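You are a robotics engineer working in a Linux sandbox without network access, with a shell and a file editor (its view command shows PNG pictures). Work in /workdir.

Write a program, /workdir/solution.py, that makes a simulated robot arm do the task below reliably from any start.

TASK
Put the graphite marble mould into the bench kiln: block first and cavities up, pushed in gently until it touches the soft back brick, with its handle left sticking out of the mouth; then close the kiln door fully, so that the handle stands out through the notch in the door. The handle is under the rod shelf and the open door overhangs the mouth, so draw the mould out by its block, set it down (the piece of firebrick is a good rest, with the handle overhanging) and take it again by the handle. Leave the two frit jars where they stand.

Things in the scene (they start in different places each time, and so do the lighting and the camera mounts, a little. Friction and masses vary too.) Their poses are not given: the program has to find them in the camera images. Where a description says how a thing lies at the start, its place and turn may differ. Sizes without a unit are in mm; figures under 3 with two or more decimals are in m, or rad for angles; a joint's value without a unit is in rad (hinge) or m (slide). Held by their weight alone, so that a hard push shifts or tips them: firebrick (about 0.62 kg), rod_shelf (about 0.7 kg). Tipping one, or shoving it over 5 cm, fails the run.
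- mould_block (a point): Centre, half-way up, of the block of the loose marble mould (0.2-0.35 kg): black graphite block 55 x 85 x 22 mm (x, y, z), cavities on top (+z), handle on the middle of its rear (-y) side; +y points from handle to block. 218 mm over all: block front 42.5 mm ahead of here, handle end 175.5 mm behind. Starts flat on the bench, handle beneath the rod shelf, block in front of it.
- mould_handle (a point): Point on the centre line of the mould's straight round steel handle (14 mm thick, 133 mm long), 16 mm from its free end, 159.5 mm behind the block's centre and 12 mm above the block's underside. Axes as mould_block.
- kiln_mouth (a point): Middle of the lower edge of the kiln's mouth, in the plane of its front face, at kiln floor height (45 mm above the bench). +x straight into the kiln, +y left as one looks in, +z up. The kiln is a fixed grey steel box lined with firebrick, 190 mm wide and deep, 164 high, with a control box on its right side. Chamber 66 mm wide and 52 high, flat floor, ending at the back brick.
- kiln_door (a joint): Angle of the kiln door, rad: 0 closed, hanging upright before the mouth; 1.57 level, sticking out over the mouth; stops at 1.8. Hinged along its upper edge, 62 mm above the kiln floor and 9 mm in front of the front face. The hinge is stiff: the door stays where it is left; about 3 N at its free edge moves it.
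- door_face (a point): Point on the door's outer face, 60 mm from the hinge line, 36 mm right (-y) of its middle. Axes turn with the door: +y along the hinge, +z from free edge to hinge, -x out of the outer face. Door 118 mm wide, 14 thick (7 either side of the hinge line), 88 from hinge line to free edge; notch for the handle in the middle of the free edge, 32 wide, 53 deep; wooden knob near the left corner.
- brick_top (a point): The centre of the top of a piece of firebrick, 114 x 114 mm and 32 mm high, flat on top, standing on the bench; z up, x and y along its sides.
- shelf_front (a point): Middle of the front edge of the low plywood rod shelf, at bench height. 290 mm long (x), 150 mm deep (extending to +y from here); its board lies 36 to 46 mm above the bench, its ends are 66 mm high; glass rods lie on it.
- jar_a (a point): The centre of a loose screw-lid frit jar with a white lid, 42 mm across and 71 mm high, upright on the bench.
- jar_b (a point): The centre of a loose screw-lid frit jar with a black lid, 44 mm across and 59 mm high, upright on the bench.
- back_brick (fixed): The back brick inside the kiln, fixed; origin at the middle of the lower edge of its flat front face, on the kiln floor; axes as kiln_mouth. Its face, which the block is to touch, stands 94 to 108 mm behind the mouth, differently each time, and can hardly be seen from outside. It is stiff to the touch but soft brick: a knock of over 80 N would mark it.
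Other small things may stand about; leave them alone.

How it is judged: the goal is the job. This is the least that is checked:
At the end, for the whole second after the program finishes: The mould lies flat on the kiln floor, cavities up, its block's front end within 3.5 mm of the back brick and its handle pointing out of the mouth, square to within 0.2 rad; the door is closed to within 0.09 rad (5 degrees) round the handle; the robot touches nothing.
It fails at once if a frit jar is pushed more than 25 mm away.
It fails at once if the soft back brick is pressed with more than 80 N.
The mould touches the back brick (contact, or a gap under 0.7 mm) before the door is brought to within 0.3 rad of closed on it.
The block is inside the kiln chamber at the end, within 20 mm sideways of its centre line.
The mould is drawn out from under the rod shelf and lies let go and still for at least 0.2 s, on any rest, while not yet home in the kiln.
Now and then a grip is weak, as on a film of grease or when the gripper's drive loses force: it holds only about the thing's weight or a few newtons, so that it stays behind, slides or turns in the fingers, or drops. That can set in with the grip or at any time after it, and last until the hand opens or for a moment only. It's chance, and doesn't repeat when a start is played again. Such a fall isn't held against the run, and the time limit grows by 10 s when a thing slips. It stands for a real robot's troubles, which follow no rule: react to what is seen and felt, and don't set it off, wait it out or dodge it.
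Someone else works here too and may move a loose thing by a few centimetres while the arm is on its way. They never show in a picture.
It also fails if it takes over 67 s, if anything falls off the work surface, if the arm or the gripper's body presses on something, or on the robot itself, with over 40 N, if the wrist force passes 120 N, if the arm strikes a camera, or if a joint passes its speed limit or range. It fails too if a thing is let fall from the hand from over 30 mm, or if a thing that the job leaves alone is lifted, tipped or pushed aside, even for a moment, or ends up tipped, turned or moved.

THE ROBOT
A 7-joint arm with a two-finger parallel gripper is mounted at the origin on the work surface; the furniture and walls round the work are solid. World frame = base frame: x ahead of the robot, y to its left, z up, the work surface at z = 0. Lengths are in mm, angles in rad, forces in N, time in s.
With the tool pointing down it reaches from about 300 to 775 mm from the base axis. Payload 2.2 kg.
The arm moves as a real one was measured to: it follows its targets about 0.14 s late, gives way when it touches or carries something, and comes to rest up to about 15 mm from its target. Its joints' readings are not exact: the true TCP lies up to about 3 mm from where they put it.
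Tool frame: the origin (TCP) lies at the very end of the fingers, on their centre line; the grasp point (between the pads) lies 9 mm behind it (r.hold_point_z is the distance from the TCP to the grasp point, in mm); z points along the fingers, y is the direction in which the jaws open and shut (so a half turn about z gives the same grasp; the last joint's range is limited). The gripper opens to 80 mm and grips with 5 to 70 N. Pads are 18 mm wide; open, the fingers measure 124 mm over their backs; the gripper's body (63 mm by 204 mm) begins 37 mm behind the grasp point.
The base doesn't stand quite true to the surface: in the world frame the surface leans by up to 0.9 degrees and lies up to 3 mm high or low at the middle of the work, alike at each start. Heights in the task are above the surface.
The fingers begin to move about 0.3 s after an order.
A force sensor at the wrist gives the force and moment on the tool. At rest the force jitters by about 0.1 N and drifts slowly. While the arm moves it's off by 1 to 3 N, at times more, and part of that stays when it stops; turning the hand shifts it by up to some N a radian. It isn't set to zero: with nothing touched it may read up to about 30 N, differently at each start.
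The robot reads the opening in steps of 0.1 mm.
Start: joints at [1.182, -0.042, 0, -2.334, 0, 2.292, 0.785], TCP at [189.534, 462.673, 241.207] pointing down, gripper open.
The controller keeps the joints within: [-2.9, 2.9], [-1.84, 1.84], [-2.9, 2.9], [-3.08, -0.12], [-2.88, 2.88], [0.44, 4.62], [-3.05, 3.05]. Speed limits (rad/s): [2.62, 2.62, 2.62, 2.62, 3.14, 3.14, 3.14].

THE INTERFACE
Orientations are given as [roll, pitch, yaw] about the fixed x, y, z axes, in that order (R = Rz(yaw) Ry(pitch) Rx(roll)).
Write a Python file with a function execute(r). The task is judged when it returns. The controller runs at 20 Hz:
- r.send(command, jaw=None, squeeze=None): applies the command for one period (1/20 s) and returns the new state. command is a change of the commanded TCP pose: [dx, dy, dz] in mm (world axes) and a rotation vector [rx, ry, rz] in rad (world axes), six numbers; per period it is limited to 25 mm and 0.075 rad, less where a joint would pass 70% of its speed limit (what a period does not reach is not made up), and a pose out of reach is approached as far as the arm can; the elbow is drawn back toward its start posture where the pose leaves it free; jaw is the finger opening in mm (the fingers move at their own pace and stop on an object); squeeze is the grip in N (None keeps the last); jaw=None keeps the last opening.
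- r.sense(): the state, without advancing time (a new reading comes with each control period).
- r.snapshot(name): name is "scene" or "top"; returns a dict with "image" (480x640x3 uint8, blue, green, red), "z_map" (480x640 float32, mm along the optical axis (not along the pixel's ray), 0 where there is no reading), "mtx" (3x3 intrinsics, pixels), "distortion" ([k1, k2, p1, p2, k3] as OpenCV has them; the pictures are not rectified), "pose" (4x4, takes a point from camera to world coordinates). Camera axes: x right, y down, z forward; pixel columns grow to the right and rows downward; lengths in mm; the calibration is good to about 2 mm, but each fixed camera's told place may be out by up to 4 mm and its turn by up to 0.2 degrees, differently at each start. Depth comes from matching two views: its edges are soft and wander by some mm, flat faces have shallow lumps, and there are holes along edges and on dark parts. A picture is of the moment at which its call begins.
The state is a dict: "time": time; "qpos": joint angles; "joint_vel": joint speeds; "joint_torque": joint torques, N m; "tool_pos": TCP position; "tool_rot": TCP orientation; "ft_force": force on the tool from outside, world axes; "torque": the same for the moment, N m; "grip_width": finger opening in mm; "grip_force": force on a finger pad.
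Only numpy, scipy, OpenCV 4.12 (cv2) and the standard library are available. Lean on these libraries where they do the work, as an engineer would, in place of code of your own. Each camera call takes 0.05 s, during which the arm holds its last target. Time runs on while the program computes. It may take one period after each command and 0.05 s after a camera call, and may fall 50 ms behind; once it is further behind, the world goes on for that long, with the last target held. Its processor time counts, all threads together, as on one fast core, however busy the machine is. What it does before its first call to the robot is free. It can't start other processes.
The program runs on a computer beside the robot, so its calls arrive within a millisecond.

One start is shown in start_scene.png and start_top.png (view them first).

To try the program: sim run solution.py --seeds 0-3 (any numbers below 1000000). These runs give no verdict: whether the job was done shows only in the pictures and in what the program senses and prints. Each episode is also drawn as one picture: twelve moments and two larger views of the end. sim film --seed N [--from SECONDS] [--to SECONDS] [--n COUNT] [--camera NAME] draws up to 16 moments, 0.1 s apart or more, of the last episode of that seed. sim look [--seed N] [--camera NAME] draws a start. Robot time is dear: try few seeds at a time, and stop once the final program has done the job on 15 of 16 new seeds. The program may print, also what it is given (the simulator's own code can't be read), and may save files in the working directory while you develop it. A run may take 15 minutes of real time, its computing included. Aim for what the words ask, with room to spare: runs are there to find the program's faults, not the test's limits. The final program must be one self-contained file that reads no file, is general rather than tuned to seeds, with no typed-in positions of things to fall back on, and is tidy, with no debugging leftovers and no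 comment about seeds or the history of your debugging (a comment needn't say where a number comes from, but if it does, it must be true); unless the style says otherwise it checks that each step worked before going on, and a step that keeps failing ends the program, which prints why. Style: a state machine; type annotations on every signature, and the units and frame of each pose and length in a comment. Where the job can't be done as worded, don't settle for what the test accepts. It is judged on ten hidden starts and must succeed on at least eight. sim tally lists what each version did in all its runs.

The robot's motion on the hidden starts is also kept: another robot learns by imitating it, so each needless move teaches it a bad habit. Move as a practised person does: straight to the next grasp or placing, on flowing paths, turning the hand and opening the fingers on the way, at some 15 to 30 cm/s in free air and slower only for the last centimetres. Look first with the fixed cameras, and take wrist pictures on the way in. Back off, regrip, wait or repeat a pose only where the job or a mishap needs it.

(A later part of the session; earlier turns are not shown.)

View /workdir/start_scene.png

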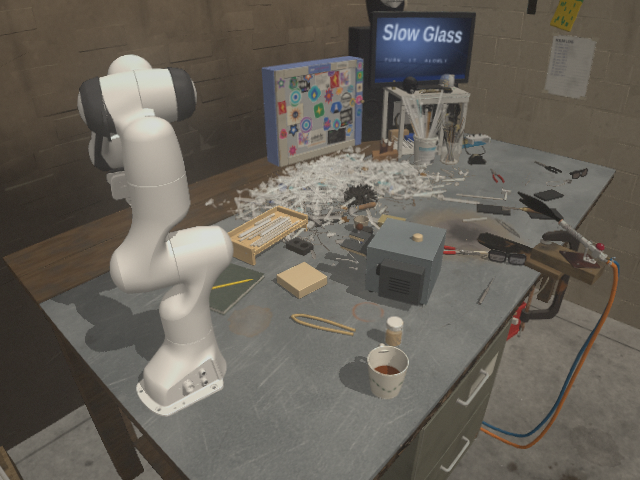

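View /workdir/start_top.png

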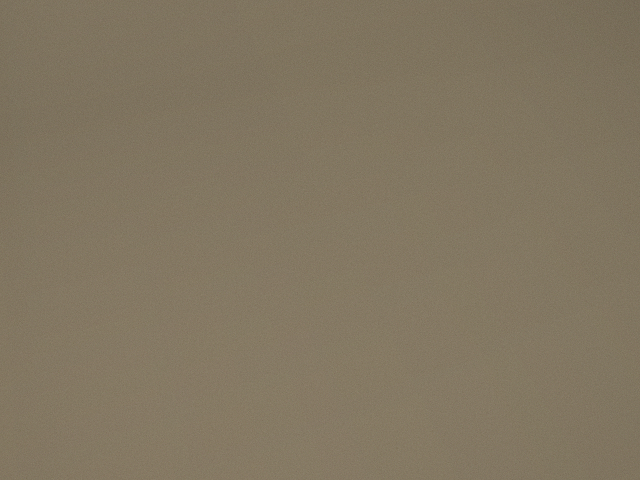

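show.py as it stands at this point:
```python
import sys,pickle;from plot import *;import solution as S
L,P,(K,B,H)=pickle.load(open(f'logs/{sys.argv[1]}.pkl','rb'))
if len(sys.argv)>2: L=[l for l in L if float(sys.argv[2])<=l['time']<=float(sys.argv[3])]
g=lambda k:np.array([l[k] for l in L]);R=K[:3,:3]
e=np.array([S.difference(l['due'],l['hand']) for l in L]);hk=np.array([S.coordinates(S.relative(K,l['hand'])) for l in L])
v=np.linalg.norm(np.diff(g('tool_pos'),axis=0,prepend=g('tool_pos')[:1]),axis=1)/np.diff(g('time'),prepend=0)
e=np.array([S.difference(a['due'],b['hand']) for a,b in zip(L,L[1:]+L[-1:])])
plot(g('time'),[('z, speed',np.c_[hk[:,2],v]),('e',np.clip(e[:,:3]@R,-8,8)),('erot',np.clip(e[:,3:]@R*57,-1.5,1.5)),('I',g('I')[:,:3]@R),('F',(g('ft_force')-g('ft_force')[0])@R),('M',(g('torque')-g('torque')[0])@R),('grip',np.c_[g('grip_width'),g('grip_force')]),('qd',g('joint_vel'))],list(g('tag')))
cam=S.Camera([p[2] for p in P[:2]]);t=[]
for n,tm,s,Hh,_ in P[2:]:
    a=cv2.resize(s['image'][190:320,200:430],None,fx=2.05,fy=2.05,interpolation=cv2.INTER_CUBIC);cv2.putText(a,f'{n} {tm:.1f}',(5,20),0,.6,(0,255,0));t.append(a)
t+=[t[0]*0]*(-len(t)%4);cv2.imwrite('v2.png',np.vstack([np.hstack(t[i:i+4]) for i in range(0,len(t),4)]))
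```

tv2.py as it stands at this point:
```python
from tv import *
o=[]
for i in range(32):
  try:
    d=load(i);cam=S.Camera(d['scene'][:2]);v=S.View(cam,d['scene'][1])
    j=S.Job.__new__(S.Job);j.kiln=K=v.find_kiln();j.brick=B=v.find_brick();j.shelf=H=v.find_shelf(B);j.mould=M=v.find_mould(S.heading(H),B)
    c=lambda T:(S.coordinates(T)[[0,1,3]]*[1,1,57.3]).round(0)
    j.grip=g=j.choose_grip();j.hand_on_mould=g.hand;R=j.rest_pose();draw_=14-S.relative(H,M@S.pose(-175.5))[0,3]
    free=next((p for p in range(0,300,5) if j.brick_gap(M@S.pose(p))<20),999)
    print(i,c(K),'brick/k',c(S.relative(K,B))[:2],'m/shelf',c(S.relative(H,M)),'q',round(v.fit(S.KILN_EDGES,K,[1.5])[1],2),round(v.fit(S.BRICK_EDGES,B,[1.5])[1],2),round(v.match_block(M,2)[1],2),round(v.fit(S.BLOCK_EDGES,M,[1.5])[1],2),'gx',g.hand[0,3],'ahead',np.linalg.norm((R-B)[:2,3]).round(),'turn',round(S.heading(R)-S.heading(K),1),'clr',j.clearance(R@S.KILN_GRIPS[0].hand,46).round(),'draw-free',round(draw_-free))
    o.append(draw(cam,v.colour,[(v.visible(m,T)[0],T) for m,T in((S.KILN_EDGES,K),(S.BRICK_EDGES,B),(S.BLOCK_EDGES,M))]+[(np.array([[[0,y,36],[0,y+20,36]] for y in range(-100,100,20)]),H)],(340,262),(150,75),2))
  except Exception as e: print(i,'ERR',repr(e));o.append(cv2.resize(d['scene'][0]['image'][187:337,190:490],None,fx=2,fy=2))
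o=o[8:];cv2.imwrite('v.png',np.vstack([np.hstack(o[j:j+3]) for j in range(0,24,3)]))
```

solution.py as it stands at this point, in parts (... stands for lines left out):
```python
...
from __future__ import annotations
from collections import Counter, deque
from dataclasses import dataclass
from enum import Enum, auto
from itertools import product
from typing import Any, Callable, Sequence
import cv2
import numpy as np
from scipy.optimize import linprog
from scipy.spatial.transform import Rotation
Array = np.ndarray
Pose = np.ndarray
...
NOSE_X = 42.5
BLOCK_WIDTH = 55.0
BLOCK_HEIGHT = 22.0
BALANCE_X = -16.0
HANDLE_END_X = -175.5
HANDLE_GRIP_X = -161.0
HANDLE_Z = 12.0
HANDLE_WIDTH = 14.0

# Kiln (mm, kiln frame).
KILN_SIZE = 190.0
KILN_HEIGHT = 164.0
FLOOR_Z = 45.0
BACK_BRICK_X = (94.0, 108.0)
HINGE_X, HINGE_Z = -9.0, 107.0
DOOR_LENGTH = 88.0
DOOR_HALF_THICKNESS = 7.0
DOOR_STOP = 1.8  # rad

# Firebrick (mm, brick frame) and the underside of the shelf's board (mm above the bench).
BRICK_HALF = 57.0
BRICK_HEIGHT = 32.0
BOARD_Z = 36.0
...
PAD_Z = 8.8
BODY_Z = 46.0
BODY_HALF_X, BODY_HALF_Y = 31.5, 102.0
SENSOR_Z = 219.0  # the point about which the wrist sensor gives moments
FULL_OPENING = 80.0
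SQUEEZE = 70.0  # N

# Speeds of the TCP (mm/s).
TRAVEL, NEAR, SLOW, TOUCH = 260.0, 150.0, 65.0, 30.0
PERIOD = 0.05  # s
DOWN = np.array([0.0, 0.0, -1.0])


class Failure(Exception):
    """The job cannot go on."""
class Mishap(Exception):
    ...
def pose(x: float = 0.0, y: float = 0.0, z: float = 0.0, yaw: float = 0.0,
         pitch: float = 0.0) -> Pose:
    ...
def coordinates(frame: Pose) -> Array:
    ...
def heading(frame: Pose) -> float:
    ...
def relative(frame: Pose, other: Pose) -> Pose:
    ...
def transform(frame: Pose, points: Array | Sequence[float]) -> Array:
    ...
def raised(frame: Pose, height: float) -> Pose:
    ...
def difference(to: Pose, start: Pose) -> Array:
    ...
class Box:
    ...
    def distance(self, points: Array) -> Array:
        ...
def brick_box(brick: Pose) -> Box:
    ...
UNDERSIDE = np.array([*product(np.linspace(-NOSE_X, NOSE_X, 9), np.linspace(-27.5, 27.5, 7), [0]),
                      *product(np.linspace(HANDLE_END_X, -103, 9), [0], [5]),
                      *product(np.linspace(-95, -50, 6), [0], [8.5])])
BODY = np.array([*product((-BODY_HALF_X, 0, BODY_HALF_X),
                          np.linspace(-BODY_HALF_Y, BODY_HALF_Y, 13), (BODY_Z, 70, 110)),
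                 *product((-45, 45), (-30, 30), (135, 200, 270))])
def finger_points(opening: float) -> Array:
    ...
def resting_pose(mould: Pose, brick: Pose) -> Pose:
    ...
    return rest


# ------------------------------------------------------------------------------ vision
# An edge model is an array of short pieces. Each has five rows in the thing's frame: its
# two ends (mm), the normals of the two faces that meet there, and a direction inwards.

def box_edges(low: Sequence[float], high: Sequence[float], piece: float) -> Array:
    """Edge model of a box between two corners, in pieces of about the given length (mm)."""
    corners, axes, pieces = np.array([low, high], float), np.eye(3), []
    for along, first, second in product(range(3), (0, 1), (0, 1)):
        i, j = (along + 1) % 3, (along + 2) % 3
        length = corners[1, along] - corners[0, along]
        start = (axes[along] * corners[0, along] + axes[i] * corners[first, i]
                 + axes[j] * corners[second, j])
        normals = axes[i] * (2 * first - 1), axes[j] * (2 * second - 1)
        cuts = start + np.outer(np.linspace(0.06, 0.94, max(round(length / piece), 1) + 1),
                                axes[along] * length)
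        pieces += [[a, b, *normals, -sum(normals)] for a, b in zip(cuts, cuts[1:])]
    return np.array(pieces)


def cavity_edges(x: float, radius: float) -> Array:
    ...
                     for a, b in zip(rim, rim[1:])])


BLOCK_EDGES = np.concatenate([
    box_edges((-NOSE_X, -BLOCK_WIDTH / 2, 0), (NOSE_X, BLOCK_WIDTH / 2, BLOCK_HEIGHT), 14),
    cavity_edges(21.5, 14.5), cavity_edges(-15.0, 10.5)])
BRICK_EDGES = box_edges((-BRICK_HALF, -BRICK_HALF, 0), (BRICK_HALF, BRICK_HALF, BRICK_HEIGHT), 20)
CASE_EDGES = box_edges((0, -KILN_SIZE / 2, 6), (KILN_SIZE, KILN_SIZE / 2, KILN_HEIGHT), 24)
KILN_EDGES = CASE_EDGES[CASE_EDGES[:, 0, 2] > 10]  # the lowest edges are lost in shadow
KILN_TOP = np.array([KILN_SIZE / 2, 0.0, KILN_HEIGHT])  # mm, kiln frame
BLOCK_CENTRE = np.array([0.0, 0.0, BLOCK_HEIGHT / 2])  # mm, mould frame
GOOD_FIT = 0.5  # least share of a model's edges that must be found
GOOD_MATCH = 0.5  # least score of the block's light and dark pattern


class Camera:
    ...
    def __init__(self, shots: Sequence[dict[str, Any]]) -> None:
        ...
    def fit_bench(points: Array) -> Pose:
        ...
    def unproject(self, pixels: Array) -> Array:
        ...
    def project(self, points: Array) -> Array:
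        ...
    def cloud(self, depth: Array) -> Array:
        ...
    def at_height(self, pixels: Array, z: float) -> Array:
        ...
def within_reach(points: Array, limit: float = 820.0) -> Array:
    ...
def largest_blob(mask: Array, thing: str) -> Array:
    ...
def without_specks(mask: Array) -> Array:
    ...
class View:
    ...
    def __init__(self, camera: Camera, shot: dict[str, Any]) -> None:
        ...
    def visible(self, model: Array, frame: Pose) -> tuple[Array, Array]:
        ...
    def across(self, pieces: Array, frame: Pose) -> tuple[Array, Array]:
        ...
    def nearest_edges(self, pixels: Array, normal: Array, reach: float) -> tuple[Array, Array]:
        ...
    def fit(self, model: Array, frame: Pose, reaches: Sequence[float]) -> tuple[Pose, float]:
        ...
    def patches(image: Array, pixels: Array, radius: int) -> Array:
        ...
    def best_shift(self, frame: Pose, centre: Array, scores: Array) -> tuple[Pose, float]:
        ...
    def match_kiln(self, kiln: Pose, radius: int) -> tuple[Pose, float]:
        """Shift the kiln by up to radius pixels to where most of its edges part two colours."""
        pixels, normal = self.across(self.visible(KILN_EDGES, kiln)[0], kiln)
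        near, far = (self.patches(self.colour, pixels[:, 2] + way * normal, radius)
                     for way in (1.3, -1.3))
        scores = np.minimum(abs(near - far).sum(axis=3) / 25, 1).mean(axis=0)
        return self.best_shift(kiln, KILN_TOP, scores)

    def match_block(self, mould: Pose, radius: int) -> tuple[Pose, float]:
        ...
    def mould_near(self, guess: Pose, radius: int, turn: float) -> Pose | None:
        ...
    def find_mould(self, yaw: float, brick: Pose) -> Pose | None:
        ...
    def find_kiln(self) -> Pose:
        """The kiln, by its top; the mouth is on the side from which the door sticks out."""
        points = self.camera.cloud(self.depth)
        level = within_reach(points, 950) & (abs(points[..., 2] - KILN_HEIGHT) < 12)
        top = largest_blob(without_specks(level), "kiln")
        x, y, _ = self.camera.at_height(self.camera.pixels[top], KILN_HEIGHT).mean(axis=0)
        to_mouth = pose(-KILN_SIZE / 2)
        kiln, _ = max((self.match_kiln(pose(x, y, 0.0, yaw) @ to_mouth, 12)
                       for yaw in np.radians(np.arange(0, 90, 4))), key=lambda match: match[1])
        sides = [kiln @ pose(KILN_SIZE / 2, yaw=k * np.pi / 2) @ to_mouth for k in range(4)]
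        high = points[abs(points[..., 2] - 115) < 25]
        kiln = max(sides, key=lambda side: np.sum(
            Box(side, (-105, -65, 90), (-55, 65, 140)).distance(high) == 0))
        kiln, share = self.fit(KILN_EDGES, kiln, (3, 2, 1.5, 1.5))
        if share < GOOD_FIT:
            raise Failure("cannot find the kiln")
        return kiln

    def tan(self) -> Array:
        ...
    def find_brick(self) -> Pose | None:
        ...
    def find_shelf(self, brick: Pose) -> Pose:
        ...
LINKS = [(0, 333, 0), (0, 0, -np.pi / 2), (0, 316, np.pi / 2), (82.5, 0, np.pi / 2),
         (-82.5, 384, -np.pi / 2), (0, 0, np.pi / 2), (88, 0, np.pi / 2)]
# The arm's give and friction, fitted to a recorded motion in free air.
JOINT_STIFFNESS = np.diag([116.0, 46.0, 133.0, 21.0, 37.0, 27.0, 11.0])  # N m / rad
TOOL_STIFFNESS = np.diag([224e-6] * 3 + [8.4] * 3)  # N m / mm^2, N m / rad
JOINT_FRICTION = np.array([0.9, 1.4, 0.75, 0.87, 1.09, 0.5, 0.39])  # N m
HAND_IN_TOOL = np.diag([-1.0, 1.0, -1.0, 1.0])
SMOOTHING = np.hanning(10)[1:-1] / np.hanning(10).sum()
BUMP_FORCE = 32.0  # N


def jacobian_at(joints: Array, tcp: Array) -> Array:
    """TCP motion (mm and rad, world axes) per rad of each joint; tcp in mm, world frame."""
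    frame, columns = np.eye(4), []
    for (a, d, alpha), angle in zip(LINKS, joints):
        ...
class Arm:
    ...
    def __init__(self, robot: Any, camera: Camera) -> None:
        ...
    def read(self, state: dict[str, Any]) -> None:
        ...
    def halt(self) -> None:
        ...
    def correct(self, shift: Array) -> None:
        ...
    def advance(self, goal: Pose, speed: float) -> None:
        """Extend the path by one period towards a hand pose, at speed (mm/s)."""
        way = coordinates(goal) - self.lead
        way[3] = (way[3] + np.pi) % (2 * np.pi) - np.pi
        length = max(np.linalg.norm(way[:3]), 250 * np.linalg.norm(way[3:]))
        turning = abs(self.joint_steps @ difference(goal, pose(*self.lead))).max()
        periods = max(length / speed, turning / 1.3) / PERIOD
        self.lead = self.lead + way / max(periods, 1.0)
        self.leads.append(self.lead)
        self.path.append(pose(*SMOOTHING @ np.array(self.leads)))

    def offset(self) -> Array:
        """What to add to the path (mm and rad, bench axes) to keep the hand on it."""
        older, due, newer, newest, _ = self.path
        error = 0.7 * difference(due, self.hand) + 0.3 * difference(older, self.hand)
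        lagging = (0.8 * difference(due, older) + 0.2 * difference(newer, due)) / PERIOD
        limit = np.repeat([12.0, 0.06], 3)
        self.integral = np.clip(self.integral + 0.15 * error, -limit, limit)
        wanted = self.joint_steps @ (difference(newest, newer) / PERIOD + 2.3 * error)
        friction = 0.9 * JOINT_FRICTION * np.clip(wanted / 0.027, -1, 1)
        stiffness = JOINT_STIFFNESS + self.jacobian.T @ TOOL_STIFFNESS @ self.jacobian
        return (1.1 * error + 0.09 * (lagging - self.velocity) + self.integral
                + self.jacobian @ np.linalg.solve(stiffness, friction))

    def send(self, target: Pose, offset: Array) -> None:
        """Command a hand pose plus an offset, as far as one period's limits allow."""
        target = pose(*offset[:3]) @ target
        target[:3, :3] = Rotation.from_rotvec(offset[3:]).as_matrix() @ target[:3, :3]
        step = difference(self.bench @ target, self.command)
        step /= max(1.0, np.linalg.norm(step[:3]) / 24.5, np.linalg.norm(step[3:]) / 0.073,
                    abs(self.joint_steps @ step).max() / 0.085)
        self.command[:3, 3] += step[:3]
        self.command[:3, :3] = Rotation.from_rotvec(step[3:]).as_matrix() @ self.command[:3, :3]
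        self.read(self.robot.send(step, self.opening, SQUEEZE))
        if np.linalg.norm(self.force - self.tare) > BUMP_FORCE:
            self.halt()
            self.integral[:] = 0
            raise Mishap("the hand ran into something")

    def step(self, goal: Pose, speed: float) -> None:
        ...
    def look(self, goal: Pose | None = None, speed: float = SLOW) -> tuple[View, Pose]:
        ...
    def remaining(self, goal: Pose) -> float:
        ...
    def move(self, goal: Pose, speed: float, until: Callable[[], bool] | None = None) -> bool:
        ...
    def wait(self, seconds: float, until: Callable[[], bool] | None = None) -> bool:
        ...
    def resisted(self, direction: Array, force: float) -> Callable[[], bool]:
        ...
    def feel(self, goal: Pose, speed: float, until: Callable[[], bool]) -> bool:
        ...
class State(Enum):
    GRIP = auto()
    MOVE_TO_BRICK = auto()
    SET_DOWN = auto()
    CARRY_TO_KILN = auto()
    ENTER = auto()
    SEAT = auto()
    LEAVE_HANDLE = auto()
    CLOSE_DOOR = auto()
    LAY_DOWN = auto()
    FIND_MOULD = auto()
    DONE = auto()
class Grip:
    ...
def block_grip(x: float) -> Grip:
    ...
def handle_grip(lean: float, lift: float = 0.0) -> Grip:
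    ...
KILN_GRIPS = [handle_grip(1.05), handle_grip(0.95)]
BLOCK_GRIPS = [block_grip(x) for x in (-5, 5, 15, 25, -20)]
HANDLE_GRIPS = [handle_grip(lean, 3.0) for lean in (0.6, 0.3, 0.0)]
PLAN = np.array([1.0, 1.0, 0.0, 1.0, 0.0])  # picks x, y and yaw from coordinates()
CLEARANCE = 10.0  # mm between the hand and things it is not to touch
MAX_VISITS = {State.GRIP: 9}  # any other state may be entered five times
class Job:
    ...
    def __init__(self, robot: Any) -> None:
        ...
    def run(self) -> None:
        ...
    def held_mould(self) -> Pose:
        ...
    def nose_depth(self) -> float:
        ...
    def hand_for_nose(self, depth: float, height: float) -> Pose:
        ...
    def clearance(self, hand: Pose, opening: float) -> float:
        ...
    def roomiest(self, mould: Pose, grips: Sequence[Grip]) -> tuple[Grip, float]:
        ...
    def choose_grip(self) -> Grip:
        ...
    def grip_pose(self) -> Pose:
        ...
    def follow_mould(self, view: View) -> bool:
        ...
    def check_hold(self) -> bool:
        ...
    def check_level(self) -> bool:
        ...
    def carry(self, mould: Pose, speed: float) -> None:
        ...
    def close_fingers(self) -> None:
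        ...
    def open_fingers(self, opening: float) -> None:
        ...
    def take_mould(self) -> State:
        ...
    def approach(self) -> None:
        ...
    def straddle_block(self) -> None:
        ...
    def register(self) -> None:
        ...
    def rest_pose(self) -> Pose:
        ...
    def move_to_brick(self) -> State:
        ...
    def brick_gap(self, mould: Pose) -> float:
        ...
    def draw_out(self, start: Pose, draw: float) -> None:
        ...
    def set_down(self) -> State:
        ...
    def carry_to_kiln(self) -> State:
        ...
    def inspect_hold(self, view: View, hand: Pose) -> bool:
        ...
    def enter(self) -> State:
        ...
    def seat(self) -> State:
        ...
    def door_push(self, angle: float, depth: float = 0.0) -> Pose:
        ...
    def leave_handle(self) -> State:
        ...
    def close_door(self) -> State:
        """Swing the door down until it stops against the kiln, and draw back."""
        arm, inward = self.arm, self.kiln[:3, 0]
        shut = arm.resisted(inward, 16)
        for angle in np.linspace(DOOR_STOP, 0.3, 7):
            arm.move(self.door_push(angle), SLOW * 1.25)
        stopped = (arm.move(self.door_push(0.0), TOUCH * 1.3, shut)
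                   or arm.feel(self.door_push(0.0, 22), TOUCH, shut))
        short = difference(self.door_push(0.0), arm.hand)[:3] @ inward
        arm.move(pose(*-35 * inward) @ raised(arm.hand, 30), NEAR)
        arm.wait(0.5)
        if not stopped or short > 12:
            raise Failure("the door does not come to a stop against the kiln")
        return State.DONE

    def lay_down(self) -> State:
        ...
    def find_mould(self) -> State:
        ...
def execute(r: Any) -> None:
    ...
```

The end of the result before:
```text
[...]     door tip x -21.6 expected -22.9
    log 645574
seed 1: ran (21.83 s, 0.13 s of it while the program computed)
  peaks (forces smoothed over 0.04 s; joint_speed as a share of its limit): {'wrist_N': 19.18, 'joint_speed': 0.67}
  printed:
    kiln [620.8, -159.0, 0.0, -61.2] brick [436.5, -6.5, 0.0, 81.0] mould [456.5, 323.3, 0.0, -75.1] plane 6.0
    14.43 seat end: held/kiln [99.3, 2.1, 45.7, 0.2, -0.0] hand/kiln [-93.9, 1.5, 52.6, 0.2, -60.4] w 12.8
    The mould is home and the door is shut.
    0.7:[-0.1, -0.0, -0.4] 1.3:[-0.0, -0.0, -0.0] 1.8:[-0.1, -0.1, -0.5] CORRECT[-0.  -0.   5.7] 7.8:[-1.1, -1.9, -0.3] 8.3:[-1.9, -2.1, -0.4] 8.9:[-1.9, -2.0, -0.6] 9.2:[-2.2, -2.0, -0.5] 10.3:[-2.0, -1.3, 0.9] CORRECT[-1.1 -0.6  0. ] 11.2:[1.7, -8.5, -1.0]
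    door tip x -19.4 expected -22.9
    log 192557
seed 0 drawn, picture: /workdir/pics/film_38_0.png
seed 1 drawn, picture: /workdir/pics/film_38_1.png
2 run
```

```bash
cd /workdir; sed -i 's/^e=np.array(\[S.difference(a.*$/e=np.array([.7*S.difference(a["due"],a["hand"])+.3*S.difference(b["due"],a["hand"]) for a,b in zip(L,L[:1]+L[:-1])])/' show.py; python3 show.py 645574; cp v.png v3.png;  python3 show.py 192557
```

View /workdir/v3.png

View /workdir/v.png

View /workdir/pics/film_38_1.png

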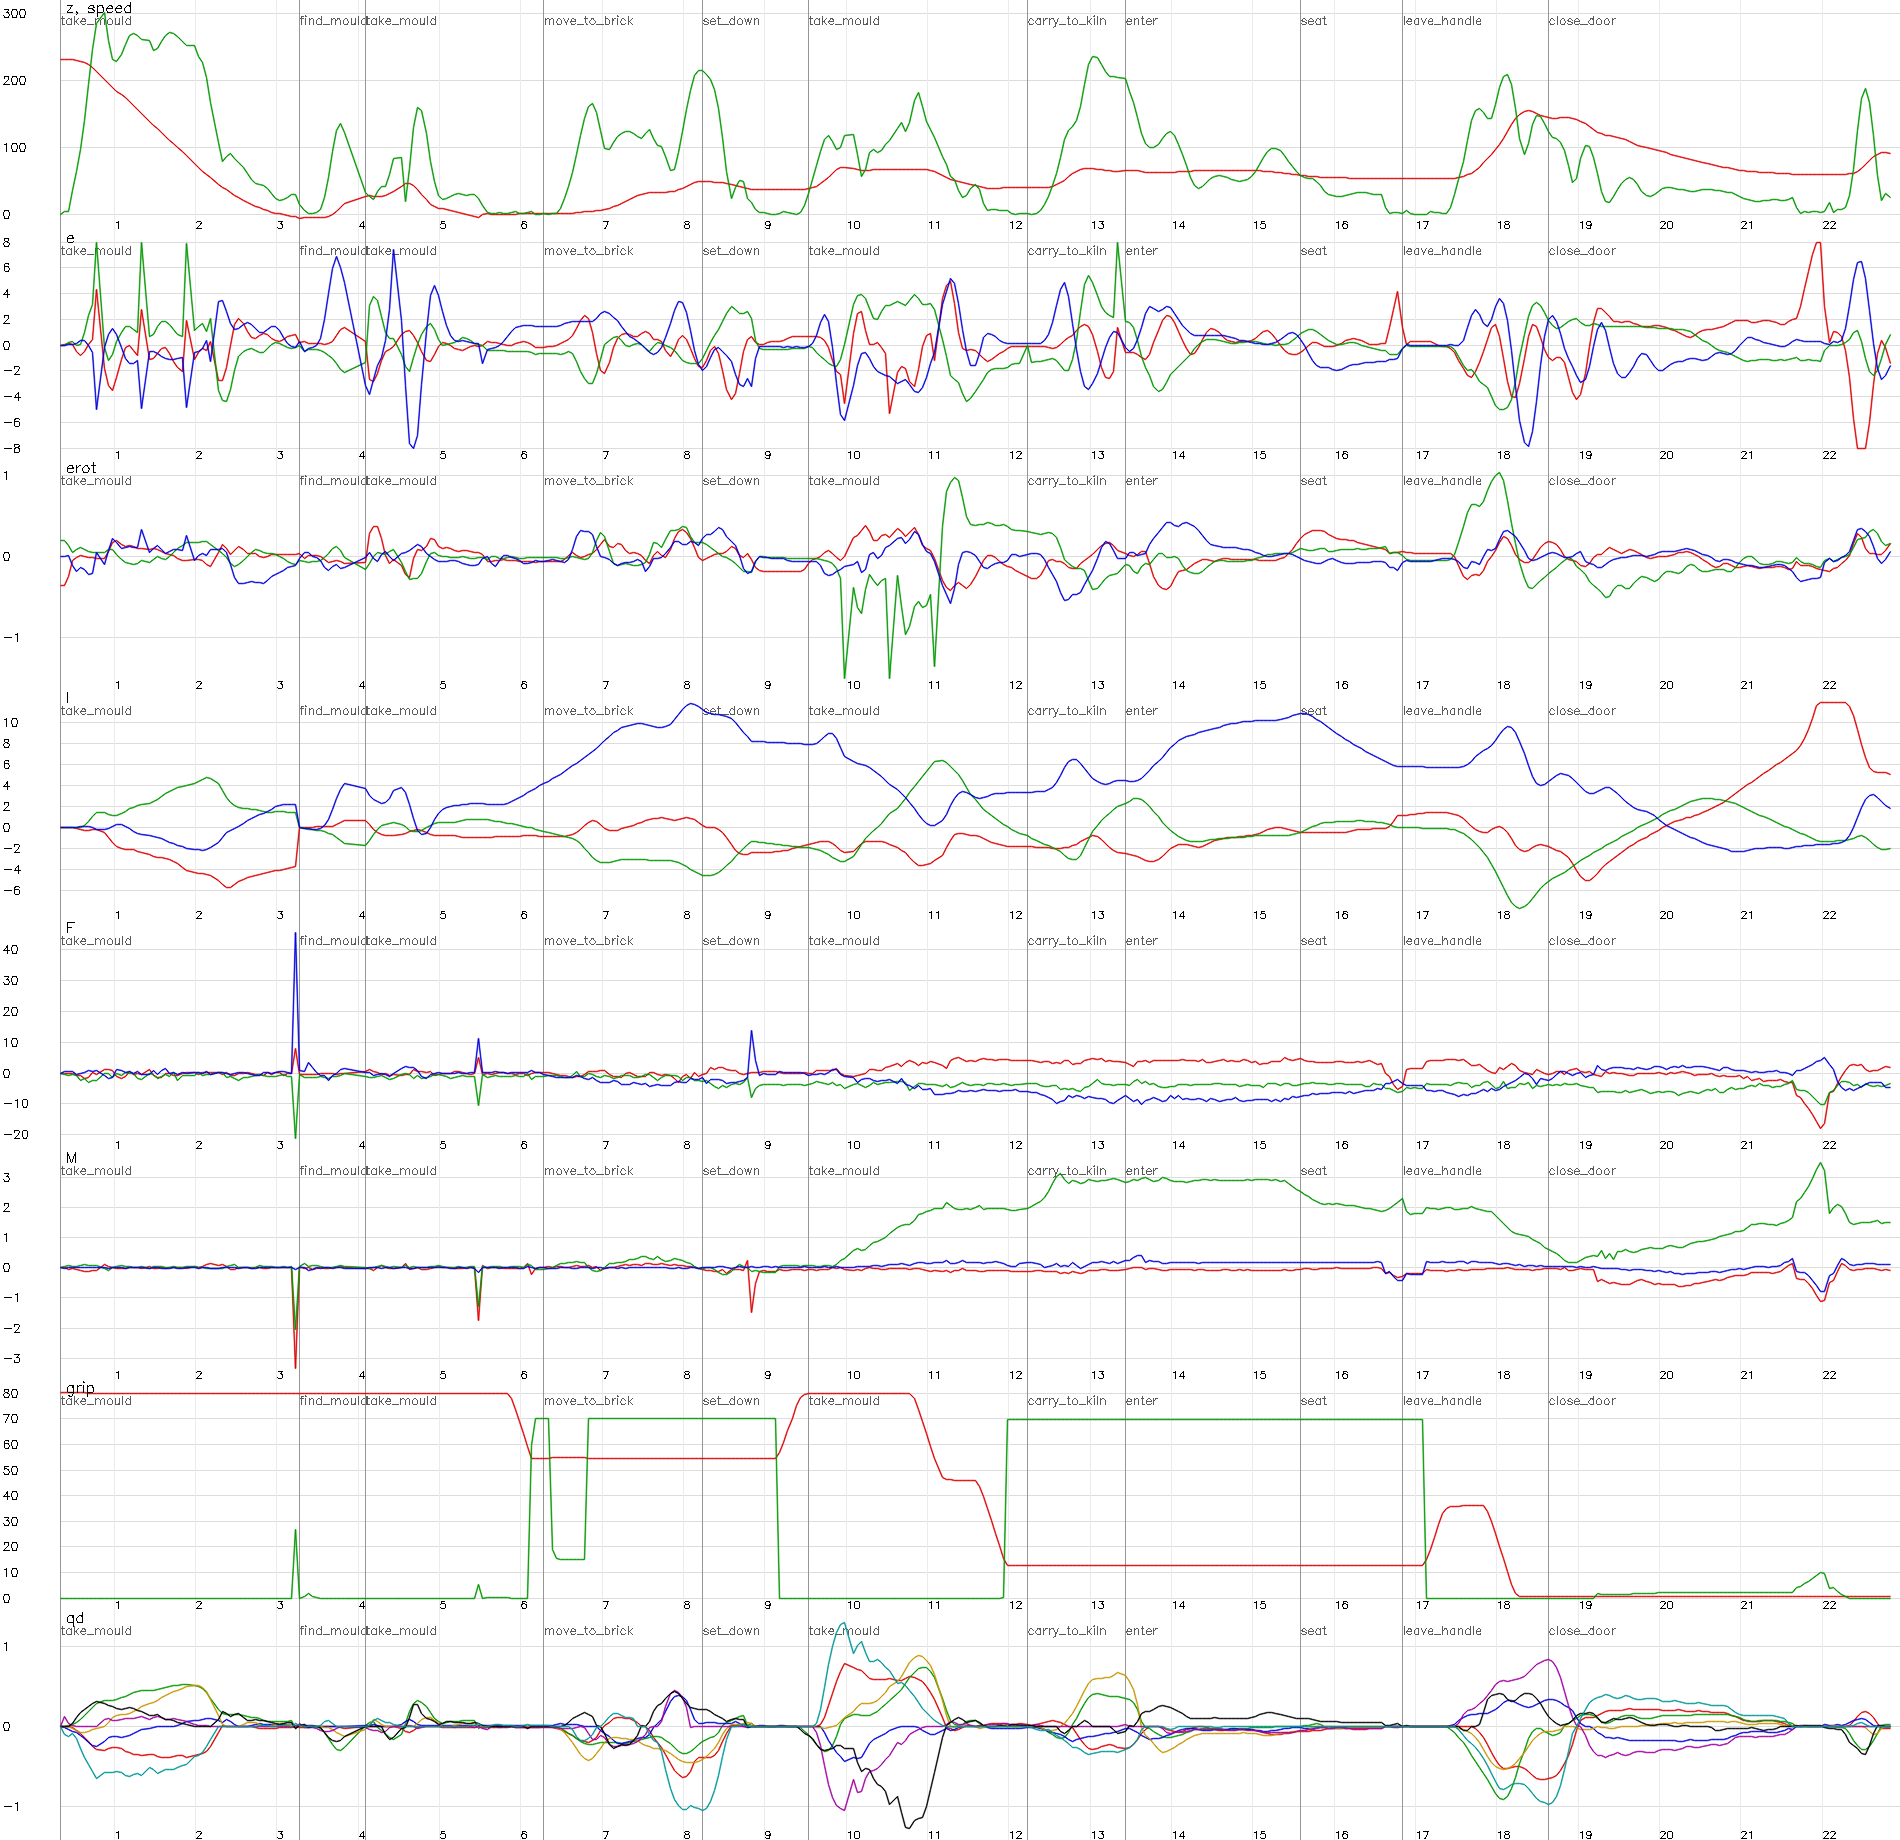

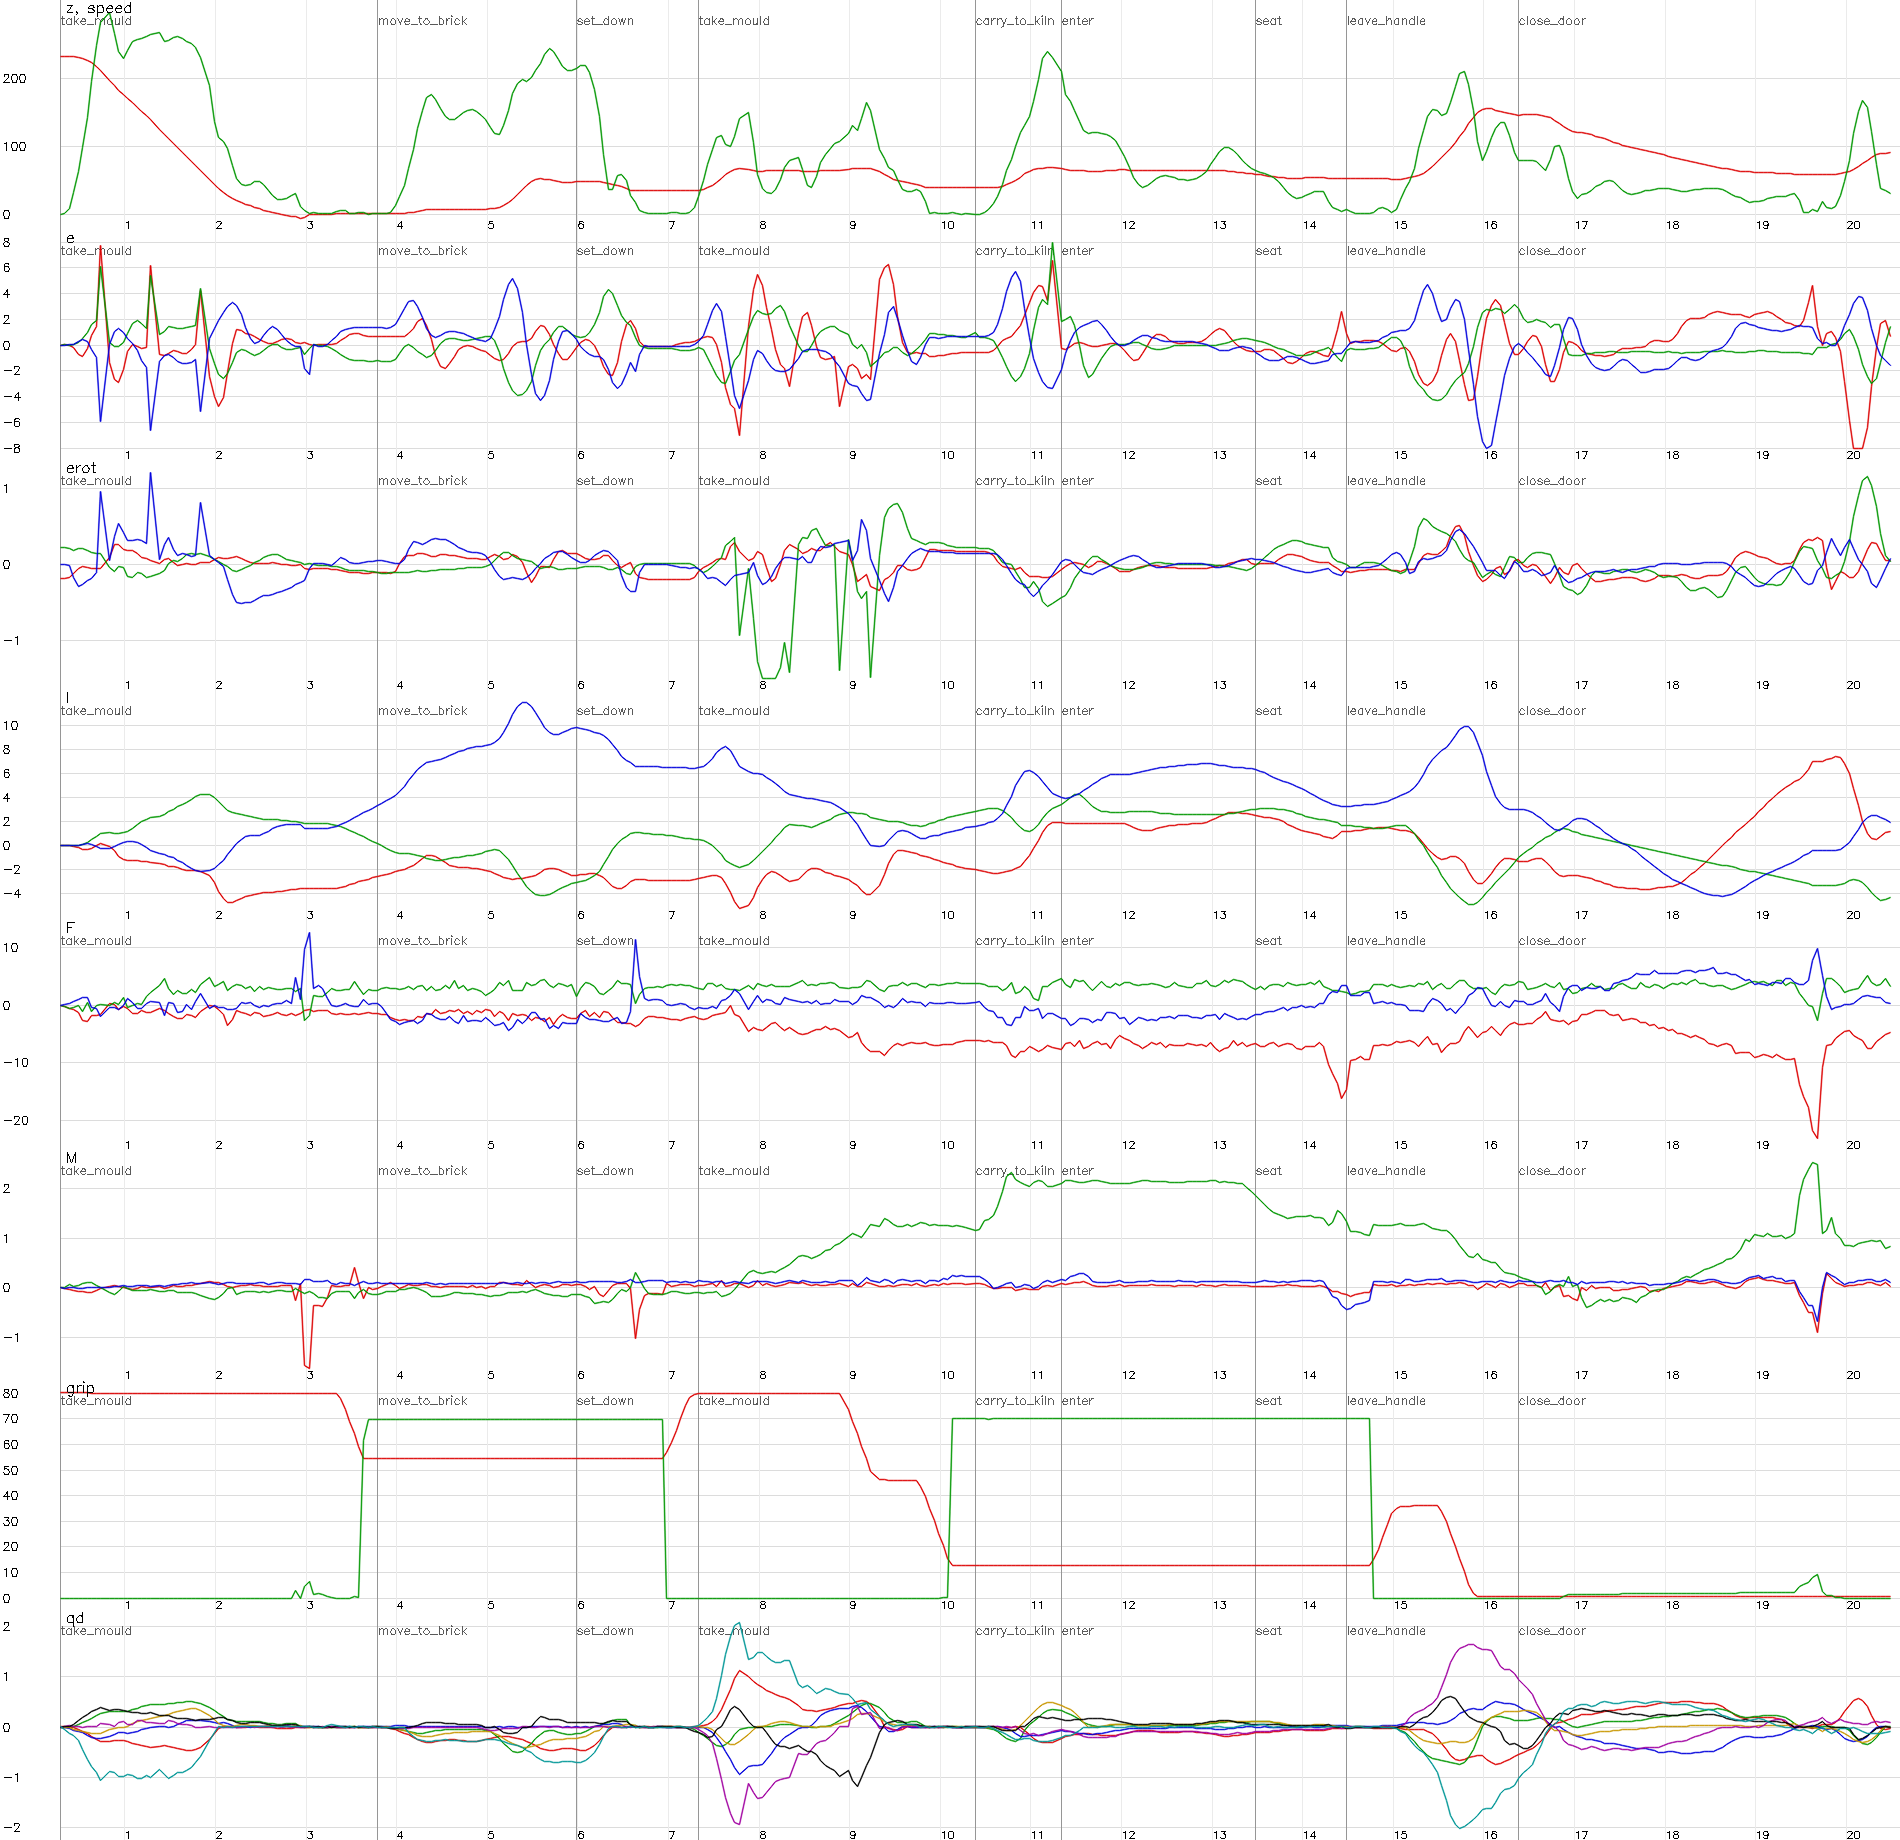

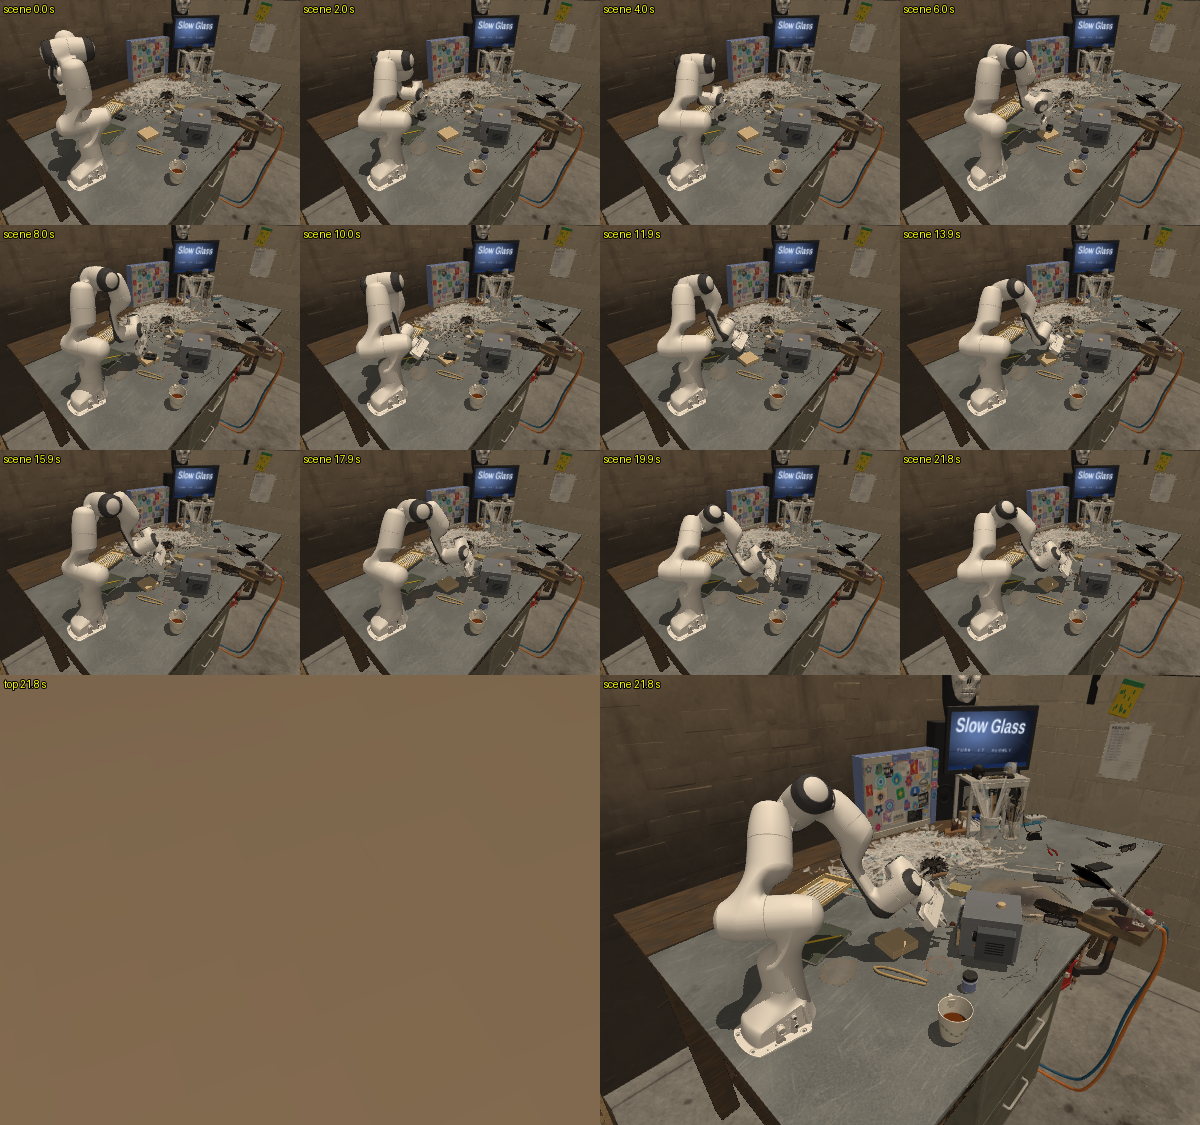

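```bash
cd /workdir; python3 - <<'E'
exec(open('ed.py').read())
between("CASE_EDGES =","KILN_TOP =",'''CASE_EDGES = box_edges((0, -KILN_SIZE / 2, 6), (KILN_SIZE, KILN_SIZE / 2, KILN_HEIGHT), 24)[:-1]
''')
between("CASE_EDGES =","KILN_TOP =",'''CASE_EDGES = box_edges((0, -KILN_SIZE / 2, 6), (KILN_SIZE, KILN_SIZE / 2, KILN_HEIGHT), 24, False)
KILN_EDGES = np.concatenate([CASE_EDGES, box_edges(*CONTROL_BOX, 24, False)])
''')
rep('''piece: float) -> Array:
    """Edge model of a box between two corners, in pieces of about the given length (mm)."""''','''piece: float,
              lowest: bool = True) -> Array:
    """Edge model of a box between two corners, with or without its lowest edges.

    The pieces are about piece (mm) long.
    """''')
rep("    return np.array(pieces)\n","    return np.array([edge for edge in pieces if lowest or edge[1][2] > low[2]])\n")
rep("FLOOR_Z = 45.0\n","CONTROL_BOX = ((53.7, -133.5, 30.0), (172.3, -95.0, 137.0))  # corners\nFLOOR_Z = 45.0\n")
rep("self.across(self.visible(KILN_EDGES, kiln)[0], kiln)","self.across(self.visible(CASE_EDGES, kiln)[0], kiln)")
rep('''kiln, share = self.fit(KILN_EDGES, kiln, (3, 2, 1.5, 1.5))
        if share < GOOD_FIT:''','''kiln, share = self.fit(KILN_EDGES, kiln, (3, 2, 1.5, 1.5))
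        if share < GOOD_FIT - 0.1:''')
rep('''        self.read(self.robot.send(step, self.opening, SQUEEZE))
        if np.linalg.norm(self.force - self.tare) > BUMP_FORCE:
            self.halt()
            self.integral[:] = 0
''','''        before = self.force
        self.read(self.robot.send(step, self.opening, SQUEEZE))
        if min(np.linalg.norm(force - self.tare) for force in (before, self.force)) > BUMP_FORCE:
            self.halt()
''')
rep("BUMP_FORCE = 32.0  # N","BUMP_FORCE = 32.0  # N, for two periods on end")
rep("limit = np.repeat([12.0, 0.06], 3)","limit = np.repeat([20.0, 0.12], 3)")
rep("turning / 1.3","turning / 1.15")
rep("260.0, 150.0, 65.0, 30.0","260.0, 150.0, 65.0, 25.0")
rep('''        for angle in np.linspace(DOOR_STOP, 0.3, 7):
            arm.move(self.door_push(angle), SLOW * 1.25)
        stopped = (arm.move(self.door_push(0.0), TOUCH * 1.3, shut)''','''        for angle in np.linspace(DOOR_STOP, 0.25, 6):
            arm.move(self.door_push(angle), NEAR * 0.8)
        stopped = (arm.move(self.door_push(0.0), TOUCH * 1.6, shut)''')
save()
E
python3 tv2.py | cut -c1-100 | awk '{print}' | sed -n '1,32p' | grep -o "^[0-9]* \[[^]]*\]\|q [0-9.]*\|ERR.*" | paste - - | column -c 160
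cat > wall.txt <<'E'
def enter(self):
    a=self.arm
    a.move(self.hand_for_nose(-25,13),120);a.move(self.hand_for_nose(30,13),50);a.wait(.5);m=a.moment[2];ys=[]
    for s in (1,-1):
        self.aim=14*s;a.move(self.hand_for_nose(30,13),8,lambda:s*(m-a.moment[2])>.4)
        ys.append(relative(self.kiln,self.held_mould()@pose(NOSE_X-15))[1,3])
    print('WALLS',np.round(ys,1),'centre',np.mean(ys).round(1));self.aim=0
    a.move(self.hand_for_nose(60,9),60);a.move(self.hand_for_nose(82,0),60);return State.SEAT
Job.enter=enter
E
cat solution.py harness.txt wall.txt > dev.py; sim run dev.py --seeds 11;  for s in 13 20 31; do sim run dev.py --seeds $s; done
```

```text
seed 11: ran (28.47 s, 0.27 s of it while the program computed)
  peaks (forces smoothed over 0.04 s; joint_speed as a share of its limit): {'wrist_N': 19.15, 'joint_speed': 0.41}
  printed:
    kiln [586.4, -113.3, 0.0, -82.4] brick [421.8, 60.9, 0.0, 0.8] mould [532.5, 187.0, 0.0, -99.7] plane 0.4
    CARRY_TO_KILN: the handle turned in the fingers
    11.47 lay_down end: held/kiln [-117.0, -177.0, 35.3, -22.5, -0.1] hand/kiln [-299.1, -101.5, 41.2, -22.5, -54.8] w 12.8
    12.47 find_mould end: held/kiln [-119.0, -174.1, 62.3, -22.5, 0.6] hand/kiln [-301.1, -98.8, 70.6, -22.5, -54.1] w 36.0
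    WALLS [ 4.6 -9. ] centre -2.2
    21.87 seat end: held/kiln [92.6, 1.8, 43.9, 0.3, 0.2] hand/kiln [-99.8, 0.9, 50.7, 0.3, -57.6] w 12.8
    The mould is home and the door is shut.
    0.8:[0.1, -0.1, 0.1] 1.3:[0.2, -0.0, 0.0] 1.9:[0.1, 0.0, 0.1] 2.4:[-0.1, 0.0, -0.2] CORRECT[ 0.   0.  -1.4] 8.0:[0.4, -5.0, -0.4] 8.5:[1.1, -4.9, -0.5] 9.1:[0.8, -4.8, -0.6] 10.2:[0.6, -5.7, -1.2] CORRECT[-5.5  1.5 -0. ] 12.9:[0.0, -0.0, 0.3] 14.0:[-0.1, 0.0, 0.0] CORRECT[ 0. -0. -0.] 14.8:[5.6, -9.0, -1.7]
    door tip x -20.8 expected -22.9
    log 979636
seed 11 drawn, picture: /workdir/pics/film_39_11.png
1 run
seed 13: ran (25.11 s, 0.11 s of it while the program computed)
  peaks (forces smoothed over 0.04 s; joint_speed as a share of its limit): {'wrist_N': 16.02, 'joint_speed': 0.53}
  printed:
    kiln [634.8, -74.6, 0.0, -77.4] brick [430.3, 58.8, 0.0, -0.1] mould [523.2, 263.3, 0.0, -87.8] plane -0.1
    WALLS [ 4.8 -8.9] centre -2.1
    18.46 seat end: held/kiln [92.9, 1.8, 45.1, 0.2, 0.1] hand/kiln [-103.5, 0.9, 53.1, 0.2, -60.2] w 12.8
    The mould is home and the door is shut.
    0.7:[-0.1, 0.0, 0.1] 1.3:[-0.1, 0.0, -0.2] 1.8:[0.2, 0.1, -0.1] 2.2:[0.1, -0.0, -0.6] CORRECT[ 0.   0.  -2.2] 7.6:[1.2, 6.5, 0.2] 8.2:[1.1, 6.1, 0.8] 8.7:[1.0, 6.1, 0.9] 9.1:[1.0, 6.0, 0.7] 10.2:[1.1, 5.2, 0.5] CORRECT[4.7 2.1 0. ] 11.5:[3.4, -6.7, -0.9]
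    door tip x -18.2 expected -22.9
    log 301359
seed 13 drawn, picture: /workdir/pics/film_40_13.png
1 run
seed 20: ran (25.13 s, 0.23 s of it while the program computed)
  peaks (forces smoothed over 0.04 s; joint_speed as a share of its limit): {'wrist_N': 22.23, 'joint_speed': 0.56}
  printed:
    kiln [582.9, -163.3, 0.0, -70.6] brick [438.9, -10.7, 0.0, -15.7] mould [482.4, 307.0, 0.0, -92.0] plane 3.3
    WALLS [ 6.1 -7.2] centre -0.5
    18.53 seat end: held/kiln [98.0, 1.9, 44.6, 0.3, 0.2] hand/kiln [-98.7, 1.0, 52.4, 0.3, -60.2] w 12.8
    The mould is home and the door is shut.
    0.8:[-0.2, -0.1, -0.0] 1.4:[-0.3, -0.1, 0.1] 2.1:[-0.0, -0.1, 0.4] CORRECT[-0.  -0.   2.3] 7.8:[1.2, 2.2, 1.1] 8.3:[1.1, 2.2, 1.0] 8.9:[1.1, 2.2, 1.1] 9.3:[1.1, 2.3, 1.0] 10.4:[1.2, 1.2, 1.0] CORRECT[ 1.1  0.4 -0. ] 11.2:[2.5, -5.5, -0.1]
    door tip x -22.3 expected -22.9
    log 1396418
seed 20 drawn, picture: /workdir/pics/film_41_20.png
1 run
seed 31: ran (25.95 s, 0.15 s of it while the program computed)
  peaks (forces smoothed over 0.04 s; joint_speed as a share of its limit): {'wrist_N': 17.1, 'joint_speed': 0.46}
  printed:
    kiln [643.7, -108.7, 0.0, -72.3] brick [429.0, 76.3, 0.0, 13.7] mould [608.1, 342.1, 0.0, -76.1] plane 1.2
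    WALLS [  2.4 -11.2] centre -4.4
    19.15 seat end: held/kiln [102.3, 1.2, 44.7, 0.2, 0.2] hand/kiln [-95.1, 0.4, 53.6, 0.2, -63.7] w 12.7
    The mould is home and the door is shut.
    0.8:[-1.1, 0.1, -2.3] 1.3:[-1.2, 0.1, -2.2] 1.9:[-0.9, 0.2, -2.4] 2.4:[-1.5, -0.0, -1.4] CORRECT[ 0.   0.  -2.9] 8.4:[1.1, 4.1, 0.6] 8.9:[1.1, 4.0, 0.2] 9.5:[1.1, 4.0, 0.1] 9.8:[1.1, 4.0, 0.1] 10.8:[1.3, 3.2, 0.2] CORRECT[3.1 1.  0. ] 12.0:[6.5, -14.5, -2.8]
    door tip x -16.6 expected -22.9
    log 1360147
seed 31 drawn, picture: /workdir/pics/film_42_31.png
1 run
bash: column: command not found
```

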